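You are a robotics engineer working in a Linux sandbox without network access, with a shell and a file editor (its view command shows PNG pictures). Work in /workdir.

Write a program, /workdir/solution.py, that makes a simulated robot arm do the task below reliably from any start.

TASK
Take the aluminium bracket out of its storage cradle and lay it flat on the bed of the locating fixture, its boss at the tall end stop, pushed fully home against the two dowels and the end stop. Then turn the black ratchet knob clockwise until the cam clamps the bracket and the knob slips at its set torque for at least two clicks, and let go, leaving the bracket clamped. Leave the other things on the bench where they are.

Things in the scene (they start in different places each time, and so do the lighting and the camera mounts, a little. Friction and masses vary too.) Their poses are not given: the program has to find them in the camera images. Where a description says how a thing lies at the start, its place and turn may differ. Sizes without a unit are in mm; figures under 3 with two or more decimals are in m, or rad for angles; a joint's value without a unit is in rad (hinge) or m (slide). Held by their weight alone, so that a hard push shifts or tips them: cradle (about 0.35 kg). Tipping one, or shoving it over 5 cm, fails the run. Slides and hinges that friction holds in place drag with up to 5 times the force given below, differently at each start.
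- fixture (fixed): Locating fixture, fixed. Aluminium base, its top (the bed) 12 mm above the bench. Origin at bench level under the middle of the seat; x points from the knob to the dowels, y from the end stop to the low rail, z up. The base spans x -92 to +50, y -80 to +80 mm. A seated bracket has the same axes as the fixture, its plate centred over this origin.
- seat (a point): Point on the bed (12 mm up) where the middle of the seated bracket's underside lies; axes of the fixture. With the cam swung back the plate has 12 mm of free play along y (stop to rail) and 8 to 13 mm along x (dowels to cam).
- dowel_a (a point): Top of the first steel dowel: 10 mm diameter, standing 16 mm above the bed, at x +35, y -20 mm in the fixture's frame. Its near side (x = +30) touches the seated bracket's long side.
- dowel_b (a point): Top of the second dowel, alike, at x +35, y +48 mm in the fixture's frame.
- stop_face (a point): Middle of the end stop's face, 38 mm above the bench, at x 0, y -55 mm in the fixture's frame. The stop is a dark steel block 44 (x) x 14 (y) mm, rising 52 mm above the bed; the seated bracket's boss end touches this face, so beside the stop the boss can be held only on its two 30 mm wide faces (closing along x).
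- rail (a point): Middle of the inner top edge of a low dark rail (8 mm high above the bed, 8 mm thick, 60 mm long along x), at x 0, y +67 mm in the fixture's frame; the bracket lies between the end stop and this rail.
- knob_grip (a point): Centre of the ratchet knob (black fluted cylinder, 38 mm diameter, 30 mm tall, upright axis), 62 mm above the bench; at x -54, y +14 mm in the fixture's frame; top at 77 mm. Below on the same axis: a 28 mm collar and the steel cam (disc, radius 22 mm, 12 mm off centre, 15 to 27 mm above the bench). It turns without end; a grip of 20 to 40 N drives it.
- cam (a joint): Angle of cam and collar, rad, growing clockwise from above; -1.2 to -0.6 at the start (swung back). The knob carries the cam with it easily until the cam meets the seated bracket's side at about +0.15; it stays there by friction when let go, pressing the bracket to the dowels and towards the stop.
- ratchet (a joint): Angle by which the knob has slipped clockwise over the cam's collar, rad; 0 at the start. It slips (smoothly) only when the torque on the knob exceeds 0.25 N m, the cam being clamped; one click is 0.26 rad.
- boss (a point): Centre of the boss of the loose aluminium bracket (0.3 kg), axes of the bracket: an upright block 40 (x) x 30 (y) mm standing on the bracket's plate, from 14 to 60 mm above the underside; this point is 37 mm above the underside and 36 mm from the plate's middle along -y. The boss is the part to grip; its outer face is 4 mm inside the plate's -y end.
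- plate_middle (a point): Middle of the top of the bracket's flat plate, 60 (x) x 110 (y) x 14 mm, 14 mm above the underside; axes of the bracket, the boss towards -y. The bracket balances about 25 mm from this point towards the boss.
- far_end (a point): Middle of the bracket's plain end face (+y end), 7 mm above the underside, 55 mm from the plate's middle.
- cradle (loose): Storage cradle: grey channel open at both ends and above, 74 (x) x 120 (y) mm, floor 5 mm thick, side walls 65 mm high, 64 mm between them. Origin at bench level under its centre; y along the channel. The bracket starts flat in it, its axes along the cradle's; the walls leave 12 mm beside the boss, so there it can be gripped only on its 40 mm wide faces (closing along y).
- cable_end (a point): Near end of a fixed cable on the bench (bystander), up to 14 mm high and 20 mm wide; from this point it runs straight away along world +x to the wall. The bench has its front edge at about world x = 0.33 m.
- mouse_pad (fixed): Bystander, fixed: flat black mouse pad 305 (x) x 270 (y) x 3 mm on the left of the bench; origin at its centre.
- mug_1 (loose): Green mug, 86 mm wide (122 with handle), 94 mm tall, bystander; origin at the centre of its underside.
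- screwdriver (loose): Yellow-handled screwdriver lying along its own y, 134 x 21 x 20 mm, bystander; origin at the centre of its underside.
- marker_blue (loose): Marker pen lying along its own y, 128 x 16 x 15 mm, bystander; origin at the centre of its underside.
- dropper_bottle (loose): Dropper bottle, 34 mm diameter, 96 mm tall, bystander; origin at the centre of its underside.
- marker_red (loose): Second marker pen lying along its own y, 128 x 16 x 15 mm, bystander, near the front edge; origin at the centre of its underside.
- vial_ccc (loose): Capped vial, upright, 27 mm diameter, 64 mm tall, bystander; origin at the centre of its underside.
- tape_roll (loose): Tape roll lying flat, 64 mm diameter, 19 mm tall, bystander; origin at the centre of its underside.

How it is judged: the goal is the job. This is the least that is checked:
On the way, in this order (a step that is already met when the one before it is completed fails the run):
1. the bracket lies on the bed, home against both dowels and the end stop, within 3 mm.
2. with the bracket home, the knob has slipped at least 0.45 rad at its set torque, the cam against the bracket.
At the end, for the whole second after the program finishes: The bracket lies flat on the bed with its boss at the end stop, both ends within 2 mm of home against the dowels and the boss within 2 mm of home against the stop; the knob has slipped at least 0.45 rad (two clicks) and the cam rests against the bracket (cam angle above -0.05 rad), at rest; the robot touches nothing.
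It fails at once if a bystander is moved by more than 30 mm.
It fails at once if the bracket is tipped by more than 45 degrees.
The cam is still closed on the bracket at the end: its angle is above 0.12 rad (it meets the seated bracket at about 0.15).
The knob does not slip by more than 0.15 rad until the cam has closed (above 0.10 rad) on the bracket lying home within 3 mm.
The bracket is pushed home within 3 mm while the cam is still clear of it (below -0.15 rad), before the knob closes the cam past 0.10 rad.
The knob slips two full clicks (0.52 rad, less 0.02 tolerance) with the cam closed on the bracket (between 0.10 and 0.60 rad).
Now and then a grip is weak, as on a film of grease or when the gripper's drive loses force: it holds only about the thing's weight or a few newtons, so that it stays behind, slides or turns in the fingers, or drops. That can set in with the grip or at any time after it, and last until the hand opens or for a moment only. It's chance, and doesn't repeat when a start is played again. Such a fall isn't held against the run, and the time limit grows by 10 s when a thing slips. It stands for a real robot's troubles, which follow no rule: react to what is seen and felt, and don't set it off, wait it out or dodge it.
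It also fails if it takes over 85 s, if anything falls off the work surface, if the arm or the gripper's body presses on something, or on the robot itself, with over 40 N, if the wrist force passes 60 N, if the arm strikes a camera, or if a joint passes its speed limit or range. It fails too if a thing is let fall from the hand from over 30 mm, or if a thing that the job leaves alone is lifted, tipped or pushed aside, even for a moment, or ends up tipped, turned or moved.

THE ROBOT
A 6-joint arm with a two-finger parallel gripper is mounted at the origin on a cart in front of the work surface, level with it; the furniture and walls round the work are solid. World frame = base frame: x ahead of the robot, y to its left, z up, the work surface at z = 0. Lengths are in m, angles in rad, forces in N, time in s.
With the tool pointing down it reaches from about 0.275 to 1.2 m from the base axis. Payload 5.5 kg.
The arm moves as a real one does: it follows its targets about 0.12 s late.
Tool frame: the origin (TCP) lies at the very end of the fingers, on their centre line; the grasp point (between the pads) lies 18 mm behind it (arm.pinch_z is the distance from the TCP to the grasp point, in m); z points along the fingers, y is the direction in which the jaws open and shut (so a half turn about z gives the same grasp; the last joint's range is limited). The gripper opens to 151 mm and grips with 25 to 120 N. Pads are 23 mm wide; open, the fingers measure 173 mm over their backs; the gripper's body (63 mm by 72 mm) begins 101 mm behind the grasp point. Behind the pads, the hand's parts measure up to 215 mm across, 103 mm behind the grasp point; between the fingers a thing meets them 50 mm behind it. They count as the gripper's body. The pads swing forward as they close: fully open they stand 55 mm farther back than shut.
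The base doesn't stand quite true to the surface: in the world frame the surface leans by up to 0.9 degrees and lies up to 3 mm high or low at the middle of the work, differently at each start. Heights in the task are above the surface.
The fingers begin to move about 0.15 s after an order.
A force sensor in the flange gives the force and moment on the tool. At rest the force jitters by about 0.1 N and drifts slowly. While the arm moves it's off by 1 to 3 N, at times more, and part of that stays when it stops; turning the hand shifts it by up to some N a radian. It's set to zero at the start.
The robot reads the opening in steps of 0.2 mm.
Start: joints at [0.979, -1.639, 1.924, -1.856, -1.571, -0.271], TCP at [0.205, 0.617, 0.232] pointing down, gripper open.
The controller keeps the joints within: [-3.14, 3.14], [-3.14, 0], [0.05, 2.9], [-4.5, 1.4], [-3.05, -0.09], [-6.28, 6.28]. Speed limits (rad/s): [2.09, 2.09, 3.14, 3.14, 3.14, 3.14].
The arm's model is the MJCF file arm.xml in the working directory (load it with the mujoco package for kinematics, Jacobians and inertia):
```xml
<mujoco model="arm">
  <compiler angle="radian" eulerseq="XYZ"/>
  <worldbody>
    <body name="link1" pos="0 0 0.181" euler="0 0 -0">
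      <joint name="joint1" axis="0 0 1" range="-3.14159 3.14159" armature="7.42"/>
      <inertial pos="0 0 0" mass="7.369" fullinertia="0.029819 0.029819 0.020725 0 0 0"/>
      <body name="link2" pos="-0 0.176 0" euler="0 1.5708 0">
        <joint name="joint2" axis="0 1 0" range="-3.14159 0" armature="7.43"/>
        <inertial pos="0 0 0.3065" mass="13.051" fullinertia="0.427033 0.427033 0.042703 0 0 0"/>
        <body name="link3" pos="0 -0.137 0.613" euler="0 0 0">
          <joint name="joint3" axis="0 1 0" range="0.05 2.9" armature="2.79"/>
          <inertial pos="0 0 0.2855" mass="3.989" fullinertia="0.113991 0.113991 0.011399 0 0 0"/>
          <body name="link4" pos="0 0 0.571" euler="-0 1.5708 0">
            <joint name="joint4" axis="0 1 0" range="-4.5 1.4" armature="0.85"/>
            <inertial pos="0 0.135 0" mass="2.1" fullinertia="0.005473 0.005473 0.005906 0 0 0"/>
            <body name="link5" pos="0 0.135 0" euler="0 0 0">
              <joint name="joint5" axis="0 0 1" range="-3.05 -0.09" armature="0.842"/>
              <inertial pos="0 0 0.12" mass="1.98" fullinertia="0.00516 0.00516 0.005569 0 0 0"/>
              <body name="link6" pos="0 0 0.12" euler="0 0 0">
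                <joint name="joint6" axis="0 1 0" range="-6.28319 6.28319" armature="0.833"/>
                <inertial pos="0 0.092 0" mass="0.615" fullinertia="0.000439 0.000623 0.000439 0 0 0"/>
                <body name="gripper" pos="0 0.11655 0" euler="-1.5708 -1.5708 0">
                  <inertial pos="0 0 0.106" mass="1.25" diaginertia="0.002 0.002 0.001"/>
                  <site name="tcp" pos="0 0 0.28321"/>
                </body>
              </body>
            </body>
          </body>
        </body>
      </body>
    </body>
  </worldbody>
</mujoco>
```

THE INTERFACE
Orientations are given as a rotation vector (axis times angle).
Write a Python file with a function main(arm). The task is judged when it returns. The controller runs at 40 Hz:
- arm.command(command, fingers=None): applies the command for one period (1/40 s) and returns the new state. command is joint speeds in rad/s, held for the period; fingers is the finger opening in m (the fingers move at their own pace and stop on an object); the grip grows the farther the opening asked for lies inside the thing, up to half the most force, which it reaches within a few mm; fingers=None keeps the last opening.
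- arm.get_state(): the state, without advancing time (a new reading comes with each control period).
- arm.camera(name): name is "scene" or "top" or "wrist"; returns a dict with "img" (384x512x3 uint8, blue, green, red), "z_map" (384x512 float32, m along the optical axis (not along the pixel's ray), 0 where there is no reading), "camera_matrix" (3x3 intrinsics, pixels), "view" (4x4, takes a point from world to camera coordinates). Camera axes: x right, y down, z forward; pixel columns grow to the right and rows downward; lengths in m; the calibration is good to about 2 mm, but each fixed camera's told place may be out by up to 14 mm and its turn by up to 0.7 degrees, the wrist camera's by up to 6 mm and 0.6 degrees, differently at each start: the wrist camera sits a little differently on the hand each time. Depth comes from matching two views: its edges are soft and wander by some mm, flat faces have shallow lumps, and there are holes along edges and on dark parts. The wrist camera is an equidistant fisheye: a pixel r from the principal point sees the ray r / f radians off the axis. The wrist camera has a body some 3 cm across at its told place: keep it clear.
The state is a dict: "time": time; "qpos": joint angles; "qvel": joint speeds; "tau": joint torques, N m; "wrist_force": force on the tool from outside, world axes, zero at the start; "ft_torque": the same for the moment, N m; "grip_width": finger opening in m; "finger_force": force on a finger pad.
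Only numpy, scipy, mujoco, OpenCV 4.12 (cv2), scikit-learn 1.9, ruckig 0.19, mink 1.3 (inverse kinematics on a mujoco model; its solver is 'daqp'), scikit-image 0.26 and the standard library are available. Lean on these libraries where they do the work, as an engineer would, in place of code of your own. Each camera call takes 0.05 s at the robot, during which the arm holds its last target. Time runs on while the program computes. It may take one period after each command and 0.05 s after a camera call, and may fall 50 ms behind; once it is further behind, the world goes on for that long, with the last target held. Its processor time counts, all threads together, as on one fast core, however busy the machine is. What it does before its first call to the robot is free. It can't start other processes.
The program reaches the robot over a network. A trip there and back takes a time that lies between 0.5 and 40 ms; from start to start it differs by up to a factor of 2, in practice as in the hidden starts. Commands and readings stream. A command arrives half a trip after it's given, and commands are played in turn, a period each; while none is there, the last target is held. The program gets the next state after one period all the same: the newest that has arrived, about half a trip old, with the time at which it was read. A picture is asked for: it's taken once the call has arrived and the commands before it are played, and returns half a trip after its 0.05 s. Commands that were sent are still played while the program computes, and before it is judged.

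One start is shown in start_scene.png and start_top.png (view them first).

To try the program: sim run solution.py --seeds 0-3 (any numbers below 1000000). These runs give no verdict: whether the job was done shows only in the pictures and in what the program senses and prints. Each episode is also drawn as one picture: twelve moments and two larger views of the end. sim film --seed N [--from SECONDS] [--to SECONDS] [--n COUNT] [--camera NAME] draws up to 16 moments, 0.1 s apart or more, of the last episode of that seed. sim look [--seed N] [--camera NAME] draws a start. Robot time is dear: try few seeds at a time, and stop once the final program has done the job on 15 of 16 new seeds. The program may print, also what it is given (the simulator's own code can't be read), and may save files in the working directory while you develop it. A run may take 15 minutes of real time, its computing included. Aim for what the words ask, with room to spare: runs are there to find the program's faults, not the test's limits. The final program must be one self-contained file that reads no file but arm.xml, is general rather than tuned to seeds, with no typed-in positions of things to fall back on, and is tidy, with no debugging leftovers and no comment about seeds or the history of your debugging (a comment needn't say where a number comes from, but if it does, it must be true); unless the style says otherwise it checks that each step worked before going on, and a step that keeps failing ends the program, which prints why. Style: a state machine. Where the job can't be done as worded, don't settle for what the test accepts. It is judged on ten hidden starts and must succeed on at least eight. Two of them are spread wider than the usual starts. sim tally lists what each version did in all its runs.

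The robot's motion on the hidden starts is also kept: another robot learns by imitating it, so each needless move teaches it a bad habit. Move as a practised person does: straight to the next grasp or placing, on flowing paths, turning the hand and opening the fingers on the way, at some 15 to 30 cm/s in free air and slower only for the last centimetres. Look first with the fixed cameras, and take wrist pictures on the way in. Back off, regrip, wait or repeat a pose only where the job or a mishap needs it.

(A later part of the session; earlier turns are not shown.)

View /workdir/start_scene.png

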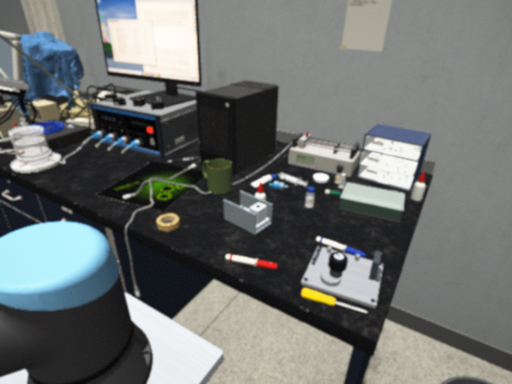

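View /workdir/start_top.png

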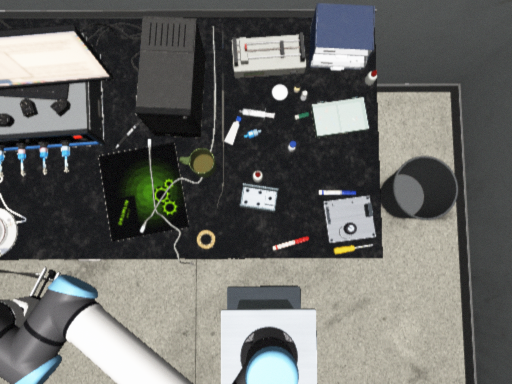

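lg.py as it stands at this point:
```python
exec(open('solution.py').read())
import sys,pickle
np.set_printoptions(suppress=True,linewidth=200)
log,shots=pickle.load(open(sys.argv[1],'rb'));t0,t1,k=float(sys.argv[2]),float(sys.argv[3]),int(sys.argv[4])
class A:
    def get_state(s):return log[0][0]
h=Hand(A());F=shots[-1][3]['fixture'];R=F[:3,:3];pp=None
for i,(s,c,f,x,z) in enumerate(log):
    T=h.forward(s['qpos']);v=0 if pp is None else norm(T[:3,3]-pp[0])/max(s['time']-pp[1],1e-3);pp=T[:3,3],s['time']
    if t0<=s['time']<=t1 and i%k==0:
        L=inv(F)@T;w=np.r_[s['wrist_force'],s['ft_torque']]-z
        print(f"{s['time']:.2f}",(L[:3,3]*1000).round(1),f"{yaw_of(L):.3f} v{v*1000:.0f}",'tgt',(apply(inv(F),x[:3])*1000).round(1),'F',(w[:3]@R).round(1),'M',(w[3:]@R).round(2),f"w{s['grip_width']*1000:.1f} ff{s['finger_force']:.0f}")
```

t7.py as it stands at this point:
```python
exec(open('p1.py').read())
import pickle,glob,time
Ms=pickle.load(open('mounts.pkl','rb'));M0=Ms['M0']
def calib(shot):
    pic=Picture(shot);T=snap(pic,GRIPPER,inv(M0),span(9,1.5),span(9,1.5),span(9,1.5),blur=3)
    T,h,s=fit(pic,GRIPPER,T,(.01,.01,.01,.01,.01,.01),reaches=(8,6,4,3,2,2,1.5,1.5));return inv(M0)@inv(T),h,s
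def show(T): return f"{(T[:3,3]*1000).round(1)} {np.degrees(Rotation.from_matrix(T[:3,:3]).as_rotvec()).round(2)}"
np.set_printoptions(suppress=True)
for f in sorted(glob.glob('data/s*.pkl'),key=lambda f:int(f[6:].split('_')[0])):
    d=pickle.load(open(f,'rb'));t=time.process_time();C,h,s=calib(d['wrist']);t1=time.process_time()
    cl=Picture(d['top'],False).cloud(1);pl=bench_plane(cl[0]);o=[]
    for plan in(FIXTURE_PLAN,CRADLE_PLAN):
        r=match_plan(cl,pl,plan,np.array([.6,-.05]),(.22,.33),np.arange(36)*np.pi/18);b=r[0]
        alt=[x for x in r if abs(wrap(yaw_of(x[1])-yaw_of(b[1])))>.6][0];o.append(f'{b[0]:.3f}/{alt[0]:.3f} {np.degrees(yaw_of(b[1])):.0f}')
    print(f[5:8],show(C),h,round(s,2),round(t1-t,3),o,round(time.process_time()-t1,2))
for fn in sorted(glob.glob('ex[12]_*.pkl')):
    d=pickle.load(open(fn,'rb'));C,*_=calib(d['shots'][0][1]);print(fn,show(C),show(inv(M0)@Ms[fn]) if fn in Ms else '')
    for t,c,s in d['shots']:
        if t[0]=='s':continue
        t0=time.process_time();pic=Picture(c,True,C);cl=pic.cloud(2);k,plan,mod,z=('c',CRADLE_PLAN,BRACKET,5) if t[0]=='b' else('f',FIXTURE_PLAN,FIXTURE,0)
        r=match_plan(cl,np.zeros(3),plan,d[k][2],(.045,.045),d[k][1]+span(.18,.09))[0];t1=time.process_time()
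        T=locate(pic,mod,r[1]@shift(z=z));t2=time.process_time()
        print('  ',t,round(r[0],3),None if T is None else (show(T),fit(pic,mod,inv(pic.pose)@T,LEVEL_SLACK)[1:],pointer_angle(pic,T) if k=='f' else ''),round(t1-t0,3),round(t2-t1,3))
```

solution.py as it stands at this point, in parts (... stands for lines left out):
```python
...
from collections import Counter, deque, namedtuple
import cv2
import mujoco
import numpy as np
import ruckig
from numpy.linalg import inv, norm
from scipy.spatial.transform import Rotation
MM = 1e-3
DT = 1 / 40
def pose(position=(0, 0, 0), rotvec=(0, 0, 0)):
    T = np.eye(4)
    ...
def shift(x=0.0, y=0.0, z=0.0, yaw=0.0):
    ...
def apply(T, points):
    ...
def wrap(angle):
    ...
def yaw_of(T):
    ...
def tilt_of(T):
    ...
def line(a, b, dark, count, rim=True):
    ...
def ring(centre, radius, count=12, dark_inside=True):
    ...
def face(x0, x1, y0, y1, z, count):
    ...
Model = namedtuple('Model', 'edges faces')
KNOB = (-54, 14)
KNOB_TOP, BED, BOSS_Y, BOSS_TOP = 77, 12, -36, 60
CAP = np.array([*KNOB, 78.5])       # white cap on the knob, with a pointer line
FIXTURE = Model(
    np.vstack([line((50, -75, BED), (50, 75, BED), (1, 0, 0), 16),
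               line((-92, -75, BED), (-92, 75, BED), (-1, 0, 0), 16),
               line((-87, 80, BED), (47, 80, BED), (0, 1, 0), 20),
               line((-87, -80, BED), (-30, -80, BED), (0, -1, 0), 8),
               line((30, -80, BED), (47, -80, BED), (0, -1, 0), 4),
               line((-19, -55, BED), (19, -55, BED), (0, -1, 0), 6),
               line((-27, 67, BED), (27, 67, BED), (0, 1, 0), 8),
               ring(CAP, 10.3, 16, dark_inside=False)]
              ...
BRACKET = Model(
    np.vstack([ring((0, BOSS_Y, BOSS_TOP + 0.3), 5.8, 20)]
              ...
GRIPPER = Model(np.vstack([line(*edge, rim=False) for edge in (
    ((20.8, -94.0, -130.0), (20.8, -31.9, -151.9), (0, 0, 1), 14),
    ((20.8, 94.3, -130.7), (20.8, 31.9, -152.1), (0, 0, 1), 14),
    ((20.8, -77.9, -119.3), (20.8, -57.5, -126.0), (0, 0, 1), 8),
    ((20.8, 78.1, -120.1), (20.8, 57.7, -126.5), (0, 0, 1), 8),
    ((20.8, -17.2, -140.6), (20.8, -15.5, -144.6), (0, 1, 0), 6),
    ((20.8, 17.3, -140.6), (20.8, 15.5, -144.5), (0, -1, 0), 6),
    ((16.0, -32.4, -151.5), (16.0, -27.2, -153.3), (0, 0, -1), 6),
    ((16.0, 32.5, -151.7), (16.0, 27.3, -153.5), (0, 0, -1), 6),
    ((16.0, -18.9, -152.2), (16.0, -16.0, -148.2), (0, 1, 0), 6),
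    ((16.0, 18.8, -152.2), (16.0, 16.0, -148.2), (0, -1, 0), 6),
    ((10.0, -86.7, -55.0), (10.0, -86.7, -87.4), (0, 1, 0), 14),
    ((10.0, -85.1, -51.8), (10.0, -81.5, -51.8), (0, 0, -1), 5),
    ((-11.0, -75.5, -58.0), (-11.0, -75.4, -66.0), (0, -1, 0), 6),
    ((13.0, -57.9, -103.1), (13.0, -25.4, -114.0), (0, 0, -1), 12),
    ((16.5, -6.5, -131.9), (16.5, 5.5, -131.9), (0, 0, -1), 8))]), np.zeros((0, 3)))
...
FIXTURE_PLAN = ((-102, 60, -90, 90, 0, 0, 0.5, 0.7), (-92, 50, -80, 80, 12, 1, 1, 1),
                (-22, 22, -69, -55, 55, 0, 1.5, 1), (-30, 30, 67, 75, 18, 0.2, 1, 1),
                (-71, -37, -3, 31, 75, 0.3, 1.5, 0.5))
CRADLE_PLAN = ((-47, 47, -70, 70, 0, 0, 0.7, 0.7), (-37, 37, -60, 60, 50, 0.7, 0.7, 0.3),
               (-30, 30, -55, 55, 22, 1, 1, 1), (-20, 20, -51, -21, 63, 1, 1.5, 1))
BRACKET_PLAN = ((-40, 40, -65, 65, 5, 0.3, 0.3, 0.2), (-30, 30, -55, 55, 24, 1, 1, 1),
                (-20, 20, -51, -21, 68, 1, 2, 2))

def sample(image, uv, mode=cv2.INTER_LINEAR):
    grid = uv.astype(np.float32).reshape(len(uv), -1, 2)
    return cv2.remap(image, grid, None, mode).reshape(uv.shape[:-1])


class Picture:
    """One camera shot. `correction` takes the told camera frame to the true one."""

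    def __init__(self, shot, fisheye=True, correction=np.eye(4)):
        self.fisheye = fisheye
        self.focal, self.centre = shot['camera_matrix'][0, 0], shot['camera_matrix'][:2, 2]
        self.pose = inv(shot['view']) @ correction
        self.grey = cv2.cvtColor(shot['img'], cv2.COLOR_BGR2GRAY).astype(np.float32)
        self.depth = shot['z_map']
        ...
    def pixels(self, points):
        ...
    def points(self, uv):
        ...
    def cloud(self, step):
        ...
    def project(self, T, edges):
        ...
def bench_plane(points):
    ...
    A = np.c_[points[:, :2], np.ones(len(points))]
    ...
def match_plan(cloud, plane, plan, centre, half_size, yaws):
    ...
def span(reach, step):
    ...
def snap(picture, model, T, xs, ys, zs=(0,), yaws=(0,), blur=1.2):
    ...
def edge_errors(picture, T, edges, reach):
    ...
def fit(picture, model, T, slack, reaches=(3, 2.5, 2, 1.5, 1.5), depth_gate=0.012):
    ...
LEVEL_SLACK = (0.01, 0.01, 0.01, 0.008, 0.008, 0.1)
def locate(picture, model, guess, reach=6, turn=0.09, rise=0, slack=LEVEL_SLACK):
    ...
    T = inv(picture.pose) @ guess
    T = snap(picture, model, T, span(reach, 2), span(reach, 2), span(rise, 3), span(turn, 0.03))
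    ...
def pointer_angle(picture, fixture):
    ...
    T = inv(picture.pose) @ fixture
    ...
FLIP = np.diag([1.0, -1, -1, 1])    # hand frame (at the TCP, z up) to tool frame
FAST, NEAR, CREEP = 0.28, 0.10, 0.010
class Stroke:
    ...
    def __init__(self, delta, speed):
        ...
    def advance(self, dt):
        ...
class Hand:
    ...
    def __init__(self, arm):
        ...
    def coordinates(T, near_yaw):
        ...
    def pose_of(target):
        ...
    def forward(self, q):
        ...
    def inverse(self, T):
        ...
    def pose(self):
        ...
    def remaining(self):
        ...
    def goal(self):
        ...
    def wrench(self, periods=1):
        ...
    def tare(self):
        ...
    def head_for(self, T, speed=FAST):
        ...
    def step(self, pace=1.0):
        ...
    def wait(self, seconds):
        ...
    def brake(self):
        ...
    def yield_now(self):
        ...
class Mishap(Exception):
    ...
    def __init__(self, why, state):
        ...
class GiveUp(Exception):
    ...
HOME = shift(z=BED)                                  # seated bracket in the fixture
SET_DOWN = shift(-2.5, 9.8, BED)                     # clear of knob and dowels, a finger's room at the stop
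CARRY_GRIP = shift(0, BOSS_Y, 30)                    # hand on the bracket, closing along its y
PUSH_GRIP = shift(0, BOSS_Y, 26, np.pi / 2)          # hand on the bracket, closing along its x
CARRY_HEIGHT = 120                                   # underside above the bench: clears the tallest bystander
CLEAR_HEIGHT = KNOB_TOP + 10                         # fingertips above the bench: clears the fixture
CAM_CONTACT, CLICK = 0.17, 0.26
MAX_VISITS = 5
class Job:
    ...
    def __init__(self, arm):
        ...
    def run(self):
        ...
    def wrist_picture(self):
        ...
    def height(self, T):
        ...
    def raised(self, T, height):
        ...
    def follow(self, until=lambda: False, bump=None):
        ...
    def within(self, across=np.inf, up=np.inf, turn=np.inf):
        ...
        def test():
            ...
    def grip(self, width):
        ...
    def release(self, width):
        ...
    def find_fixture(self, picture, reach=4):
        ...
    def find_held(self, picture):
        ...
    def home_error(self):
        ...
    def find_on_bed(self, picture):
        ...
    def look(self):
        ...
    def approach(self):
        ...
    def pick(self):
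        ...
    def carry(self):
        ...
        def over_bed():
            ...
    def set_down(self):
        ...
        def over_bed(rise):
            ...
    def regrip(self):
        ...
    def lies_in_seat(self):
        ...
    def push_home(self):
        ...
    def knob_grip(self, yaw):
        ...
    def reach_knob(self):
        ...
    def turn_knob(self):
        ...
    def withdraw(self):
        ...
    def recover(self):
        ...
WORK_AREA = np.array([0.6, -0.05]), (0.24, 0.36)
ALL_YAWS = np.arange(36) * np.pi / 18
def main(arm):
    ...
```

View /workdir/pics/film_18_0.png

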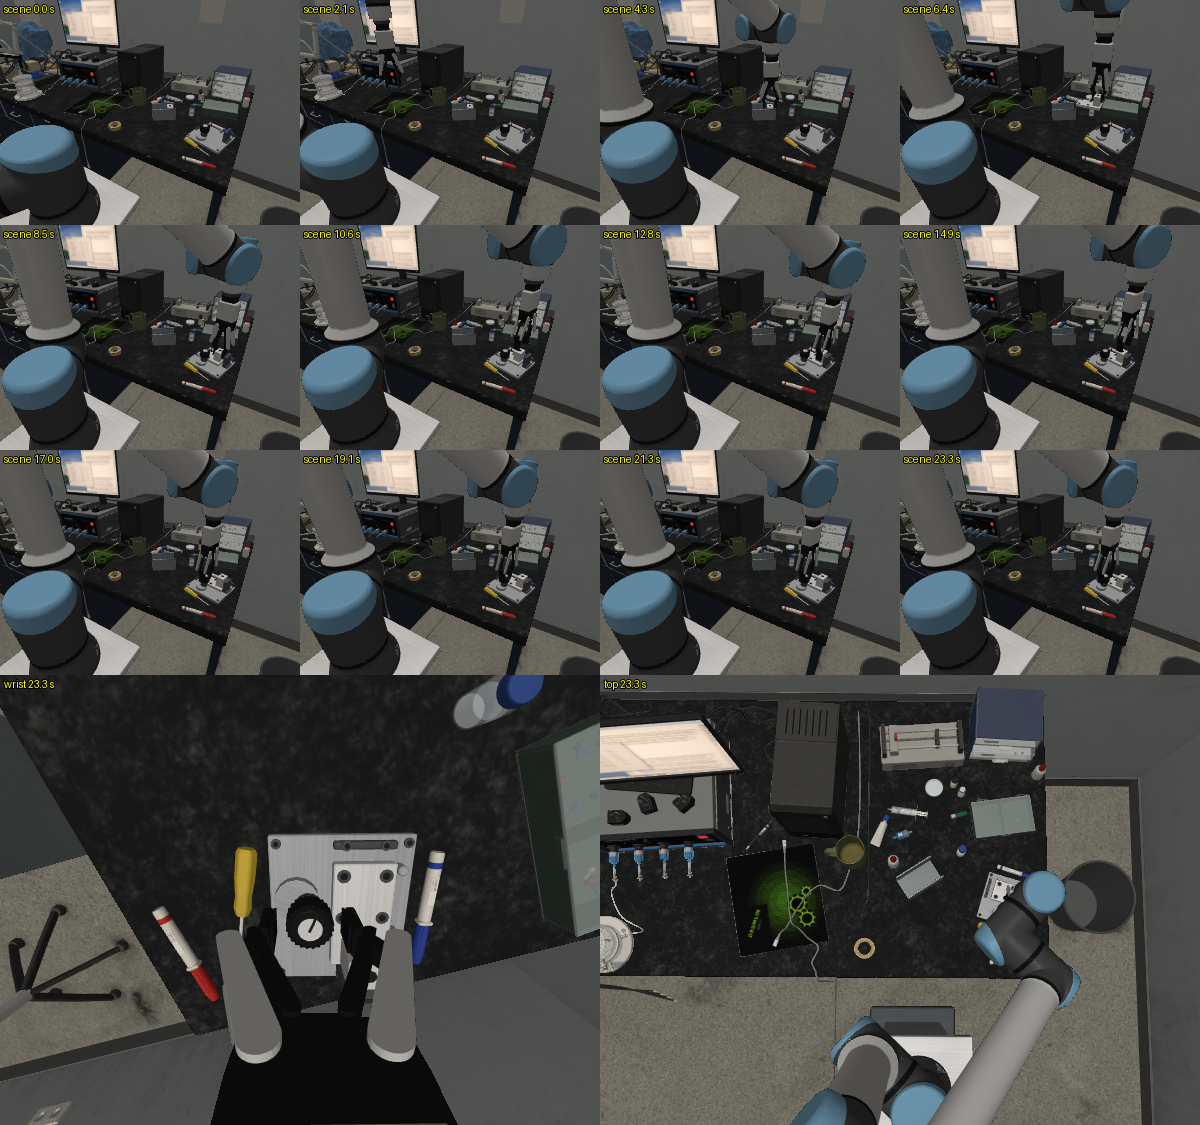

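```bash
cd /workdir; cat > sh.py <<'E'
exec(open('solution.py').read())
import sys,pickle
np.set_printoptions(suppress=True,linewidth=200)
def show(T): return 'None' if T is None else f"{(T[:3,3]*1000).round(1)} {np.degrees(Rotation.from_matrix(T[:3,:3]).as_rotvec()).round(2)}"
log,shots=pickle.load(open(sys.argv[1],'rb'));ims=[]
for i,(n,c,s,j) in enumerate(shots):
    k=shots[min(i+1,len(shots)-1)][3]
    print(n,round(s['time'],2),'fix',show(k['fixture']),'br',show(None if k['bracket'] is None else inv(k['fixture'])@k['bracket']),'held',show(k['in_hand']))
    if i>1:
        im=cv2.resize(c['img'],None,fx=2,fy=2,interpolation=cv2.INTER_CUBIC);pic=Picture(c,True,j['correction'])
        if n=='wrist':
          br=k['bracket'] if j['in_hand'] is None or k['in_hand'] is None else pic.pose@inv(k['mount'])@k['in_hand']
          for mod,T in((FIXTURE,k['fixture']),(BRACKET,br)):
            p,uv,_,vis=pic.project(inv(pic.pose)@T,mod.edges)
            for (u,v),o in zip(uv,vis): cv2.circle(im,(int(u*2+1),int(v*2+1)),1,(0,0,255) if o else (255,128,0),-1)
        ims.append(im[60:620,200:840])
while len(ims)%3: ims.append(ims[0]*0)
cv2.imwrite('o.png',np.vstack([np.hstack(ims[i:i+3]) for i in range(0,len(ims),3)]))
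E
python sh.py logs/21884190.pkl; python lg.py logs/21884190.pkl 5.0 6.3 1;python sh.py logs/21887992.pkl;  sim film --seed 0 --from 4.6 --to 5.8 --n 12 --camera wrist
```

View /workdir/o.png

```text
wrist 0.06 fix None br None held None
top 0.12 fix [500.   20.    2.9] [ 0.  0. 20.] br [  41.  -179.9    1.7] [  0.   0. -40.] held None
wrist 3.5 fix [508.7  -2.3   2.2] [ 0.  0. 20.] br [  41.  -179.9    1.7] [ -0.1    0.52 -33.89] held [  0.  36. -30.] [0. 0. 0.]
wrist 6.68 fix [509.   -1.6  -0.5] [ 0.02  0.36 15.39] br [ 20.9 -68.1 121.1] [-0.07  0.35 -9.92] held [  0.1  36.  -30.3] [-0.07  0.45 -0.1 ]
wrist 7.42 fix [508.4  -1.6  -1.1] [-0.06  0.54 15.36] br [-2.5  9.8 12. ] [-0.  0.  0.] held None
wrist 10.24 fix [508.5  -2.1  -1.8] [ 0.17  0.68 15.36] br [ 0. -0. 12.] [ 0.  0. -0.] held None
wrist 14.5 fix [508.5  -2.1  -1.8] [ 0.17  0.68 15.36] br [ 0. -0. 12.] [ 0.  0. -0.] held None
5.00 [  37.6 -207.3   37.8] -0.511 v15 tgt [  37.8 -207.5   37.2] F [-0.9 -1.7  1.2] M [-0.03 -0.08 -0.02] w48.0 ff0
5.03 [  37.6 -207.3   37.5] -0.511 v10 tgt [  37.8 -207.5   37.2] F [-0.3 -1.3  1.2] M [-0.02 -0.09 -0.  ] w48.0 ff0
5.05 [  37.7 -207.4   37.4] -0.511 v6 tgt [  37.8 -207.5   37.2] F [-0.4 -1.   1.5] M [-0.01 -0.11 -0.01] w48.0 ff0
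5.08 [  37.7 -207.4   37.3] -0.511 v3 tgt [  37.8 -207.5   37.2] F [-0.3 -0.9  1.4] M [-0.03 -0.09 -0.01] w48.0 ff0
5.10 [  37.7 -207.4   37.2] -0.510 v3 tgt [  37.8 -207.5   37.2] F [-0.  -0.6  1. ] M [-0.05 -0.11  0.01] w46.4 ff0
5.12 [  37.7 -207.4   37.2] -0.511 v2 tgt [  37.8 -207.5   37.2] F [ 0.  -1.1  1.8] M [-0.03 -0.11  0.  ] w43.0 ff0
5.15 [  37.8 -207.4   37.2] -0.510 v1 tgt [  37.8 -207.5   37.2] F [-0.1 -0.9  2. ] M [-0.03 -0.11  0.01] w39.0 ff0
5.17 [  37.8 -207.5   37.2] -0.511 v1 tgt [  37.8 -207.5   37.2] F [-0.2 -0.9  1.6] M [-0.04 -0.11  0.01] w35.0 ff0
5.20 [  37.8 -207.5   37.2] -0.510 v0 tgt [  37.8 -207.5   37.2] F [ 0.  -0.8  1.5] M [-0.03 -0.11 -0.  ] w31.0 ff0
5.22 [  37.9 -207.6   37.3] -0.511 v10 tgt [  37.8 -207.5   37.2] F [ 1.3 -0.7 13.9] M [-0.06 -0.32  0.02] w28.1 ff56
5.25 [  38.1 -207.9   37.7] -0.510 v20 tgt [  37.8 -207.5   37.2] F [-0.6 -0.2  7.1] M [-0.09 -0.1   0.01] w27.9 ff63
5.28 [  38.1 -207.9   37.6] -0.511 v4 tgt [  37.8 -207.5   37.2] F [ 0.5 -0.6  7.6] M [-0.19 -0.11  0.02] w27.9 ff63
5.30 [  38.1 -207.9   37.6] -0.510 v1 tgt [  37.8 -207.5   37.2] F [ 0.  -0.5  6.4] M [-0.08 -0.03 -0.01] w27.9 ff63
5.33 [  38.1 -207.9   37.6] -0.510 v1 tgt [  37.8 -207.5   37.3] F [-0.2 -0.5  6.8] M [-0.08 -0.04  0.01] w27.9 ff63
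5.35 [  38.1 -207.9   37.6] -0.510 v1 tgt [  37.8 -207.5   37.5] F [ 0.1 -0.4  6. ] M [-0.13 -0.09  0.02] w27.9 ff63
5.38 [  38.1 -207.9   37.6] -0.511 v1 tgt [  37.8 -207.5   38. ] F [ 0.6 -1.1  4.3] M [-0.34 -0.31  0.  ] w27.9 ff63
5.40 [  38.1 -207.8   37.6] -0.510 v2 tgt [  37.8 -207.5   38.8] F [ 0.5 -1.3  3. ] M [-0.29 -0.29  0.01] w27.9 ff62
5.42 [  38.  -207.7   37.7] -0.511 v6 tgt [  37.8 -207.5   40. ] F [ 0.2 -1.  -0.4] M [-0.21 -0.16  0.01] w27.9 ff62
5.45 [  37.8 -207.5   37.8] -0.511 v11 tgt [  37.7 -207.5   41.6] F [-0.4 -0.8 -2.6] M [-0.05 -0.08 -0.01] w27.9 ff62
5.47 [  37.6 -207.3   38.1] -0.511 v15 tgt [  37.7 -207.4   43.8] F [-0.5 -0.4 -3.1] M [-0.01 -0.05  0.01] w27.9 ff62
5.50 [  37.5 -207.2   38.7] -0.511 v25 tgt [  37.7 -207.4   46.4] F [-0.5 -1.  -3.3] M [-0.02 -0.04  0.01] w27.9 ff62
5.53 [  37.4 -207.1   39.6] -0.510 v39 tgt [  37.6 -207.4   49.6] F [ 0.4 -0.8 -3. ] M [-0.04 -0.07 -0.  ] w27.9 ff62
5.55 [  37.3 -207.    41. ] -0.511 v54 tgt [  37.6 -207.4   53.2] F [ 0.5 -0.9 -3.6] M [-0.04 -0.06  0.01] w27.9 ff62
5.58 [  37.3 -207.    42.8] -0.511 v73 tgt [  37.6 -207.4   57.4] F [ 0.3 -1.1 -3.8] M [-0.04 -0.07  0.  ] w27.9 ff62
5.60 [  37.2 -206.9   45. ] -0.511 v89 tgt [  37.5 -207.4   61.9] F [-1.   0.6 -4.7] M [-0.03 -0.07 -0.03] w27.9 ff62
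5.62 [  37.2 -206.9   47.7] -0.510 v109 tgt [  37.5 -207.3   66.8] F [-1.1 -0.1 -4.1] M [-0.05 -0.05 -0.  ] w27.9 ff62
5.65 [  37.1 -206.9   50.9] -0.511 v127 tgt [  37.4 -207.3   72. ] F [ 0.3 -0.6 -5.6] M [-0.05 -0.06 -0.02] w27.9 ff62
5.67 [  37.1 -206.9   54.5] -0.511 v145 tgt [  37.3 -207.3   77.3] F [ 0.5 -0.  -4. ] M [-0.06 -0.08  0.02] w27.9 ff62
5.70 [  37.1 -206.9   58.6] -0.511 v161 tgt [  37.3 -207.3   82.8] F [-0.9 -1.3 -4.4] M [-0.06 -0.07 -0.01] w27.9 ff62
5.72 [  37.1 -206.9   63. ] -0.510 v176 tgt [  37.2 -207.2   88.3] F [-0.2 -0.2 -3.8] M [-0.06 -0.06  0.01] w27.9 ff62
5.75 [  37.1 -206.9   67.7] -0.511 v188 tgt [  37.1 -207.2   93.8] F [ 0.9  0.5 -3.9] M [-0.04 -0.07  0.  ] w27.9 ff62
5.78 [  37.  -207.    72.6] -0.511 v199 tgt [  37.1 -207.2   99.3] F [-0.2  0.1 -3.6] M [-0.05 -0.07 -0.  ] w27.9 ff62
5.80 [  37.1 -207.    77.8] -0.510 v206 tgt [  37.  -207.2  104.8] F [ 0.3 -1.1 -3.7] M [-0.06 -0.07 -0.  ] w27.9 ff62
5.83 [  37.  -207.    83.1] -0.511 v211 tgt [  37.  -207.1  110.3] F [-0.5 -0.5 -3.2] M [-0.05 -0.06  0.01] w27.9 ff62
5.85 [  37.  -207.1   88.4] -0.511 v214 tgt [  36.9 -207.1  115.7] F [-0.6 -1.1 -3.1] M [-0.06 -0.07 -0.02] w27.9 ff62
5.88 [  37.  -207.1   93.8] -0.510 v216 tgt [  36.8 -207.1  120.9] F [-0.3 -0.4 -2.7] M [-0.04 -0.06  0.01] w27.9 ff62
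5.90 [  37.  -207.1   99.2] -0.510 v217 tgt [  36.8 -207.1  125.9] F [-0.9  0.5 -2.8] M [-0.04 -0.06 -0.01] w27.9 ff62
5.92 [  36.9 -207.1  104.6] -0.510 v216 tgt [  36.7 -207.   130.6] F [-0.9  0.7 -3.6] M [-0.05 -0.08  0.02] w27.9 ff62
5.95 [  36.9 -207.1  110. ] -0.510 v214 tgt [  36.6 -206.7  134.9] F [-1.4 -0.1 -3.2] M [-0.04 -0.09 -0.01] w27.9 ff62
5.97 [  36.9 -207.1  115.2] -0.510 v209 tgt [  36.5 -206.2  138.7] F [-2.5 -0.8 -2.4] M [-0.08 -0.07 -0.02] w27.9 ff62
6.00 [  36.9 -207.   120.2] -0.510 v201 tgt [  36.3 -205.4  142. ] F [-1.9 -2.1 -1.1] M [-0.11 -0.07 -0.01] w27.9 ff62
6.03 [  36.9 -206.9  125. ] -0.510 v191 tgt [  36.  -204.2  144.8] F [ 0.5 -1.9 -1.5] M [-0.14 -0.09 -0.01] w27.9 ff62
6.05 [  36.8 -206.6  129.4] -0.509 v178 tgt [  35.6 -202.6  147.1] F [ 0.7 -2.5 -0.2] M [-0.19 -0.09  0.01] w27.9 ff62
6.08 [  36.6 -206.2  133.5] -0.507 v164 tgt [  35.1 -200.5  149. ] F [ 0.3 -2.7  0.3] M [-0.23 -0.11  0.01] w27.9 ff62
6.10 [  36.5 -205.5  137.2] -0.505 v150 tgt [  34.6 -197.9  150.3] F [-0.3 -1.1 -1.4] M [-0.25 -0.11  0.  ] w27.9 ff62
6.12 [  36.2 -204.5  140.4] -0.501 v136 tgt [  33.9 -194.8  151.2] F [ 0.4 -1.5 -1.2] M [-0.31 -0.13 -0.02] w27.9 ff62
6.15 [  35.9 -203.   143.2] -0.496 v124 tgt [  33.2 -191.3  151.9] F [ 0.3 -1.9 -1. ] M [-0.37 -0.12 -0.  ] w27.9 ff62
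6.17 [  35.5 -201.2  145.5] -0.490 v118 tgt [  32.3 -187.2  152.2] F [-0.4 -2.5 -0.7] M [-0.36 -0.14 -0.  ] w27.9 ff62
6.20 [  35.  -199.   147.3] -0.483 v119 tgt [  31.3 -182.6  152.4] F [-0.5 -1.1 -0.5] M [-0.38 -0.14 -0.01] w27.9 ff62
6.22 [  34.4 -196.3  148.8] -0.474 v125 tgt [  30.3 -177.6  152.5] F [ 0.4 -1.4 -0.7] M [-0.39 -0.15 -0.03] w27.9 ff62
6.25 [  33.7 -193.1  149.9] -0.464 v138 tgt [  29.1 -172.1  152.6] F [ 0.5 -1.6 -0.3] M [-0.38 -0.14 -0.02] w27.9 ff62
6.28 [  32.9 -189.4  150.7] -0.452 v154 tgt [  27.8 -166.2  152.6] F [ 0.1 -3.  -1.3] M [-0.39 -0.15  0.01] w27.9 ff62
6.30 [  31.9 -185.2  151.2] -0.439 v174 tgt [  26.5 -159.9  152.7] F [ 0.8 -2.9 -2.6] M [-0.35 -0.12 -0.01] w27.9 ff62
wrist 0.06 fix None br None held None
top 0.12 fix [ 570.  -275.     9.4] [  0.   0. -20.] br [-48.8 280.2   8. ] [ 0.  0. 50.] held None
wrist 3.17 fix [ 563.9 -277.6   -0.9] [  0.   0. -20.] br [-48.8 280.2   8. ] [ 0.41  0.05 52.67] held [  0.  36. -30.] [0. 0. 0.]
wrist 6.61 fix [ 568.6 -273.5   -0.4] [  0.89   0.31 -16.76] br [-15.5  86.7 115.1] [-0.97 -0.   11.31] held [  0.4  36.  -33.7] [-0.19  0.3  -0.37]
wrist 7.33 fix [ 568.9 -273.6   -1.4] [  0.67  -0.15 -16.78] br [-2.5  9.8 12. ] [ 0.  0. -0.] held None
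wrist 10.19 fix [ 568.5 -274.5   -1.9] [  0.59   0.22 -16.76] br [ 0.  0. 12.] [ 0.  0. -0.] held None
wrist 14.58 fix [ 568.5 -274.5   -1.9] [  0.59   0.22 -16.76] br [ 0.  0. 12.] [ 0.  0. -0.] held None
picture: /workdir/pics/part_0_0.png
```

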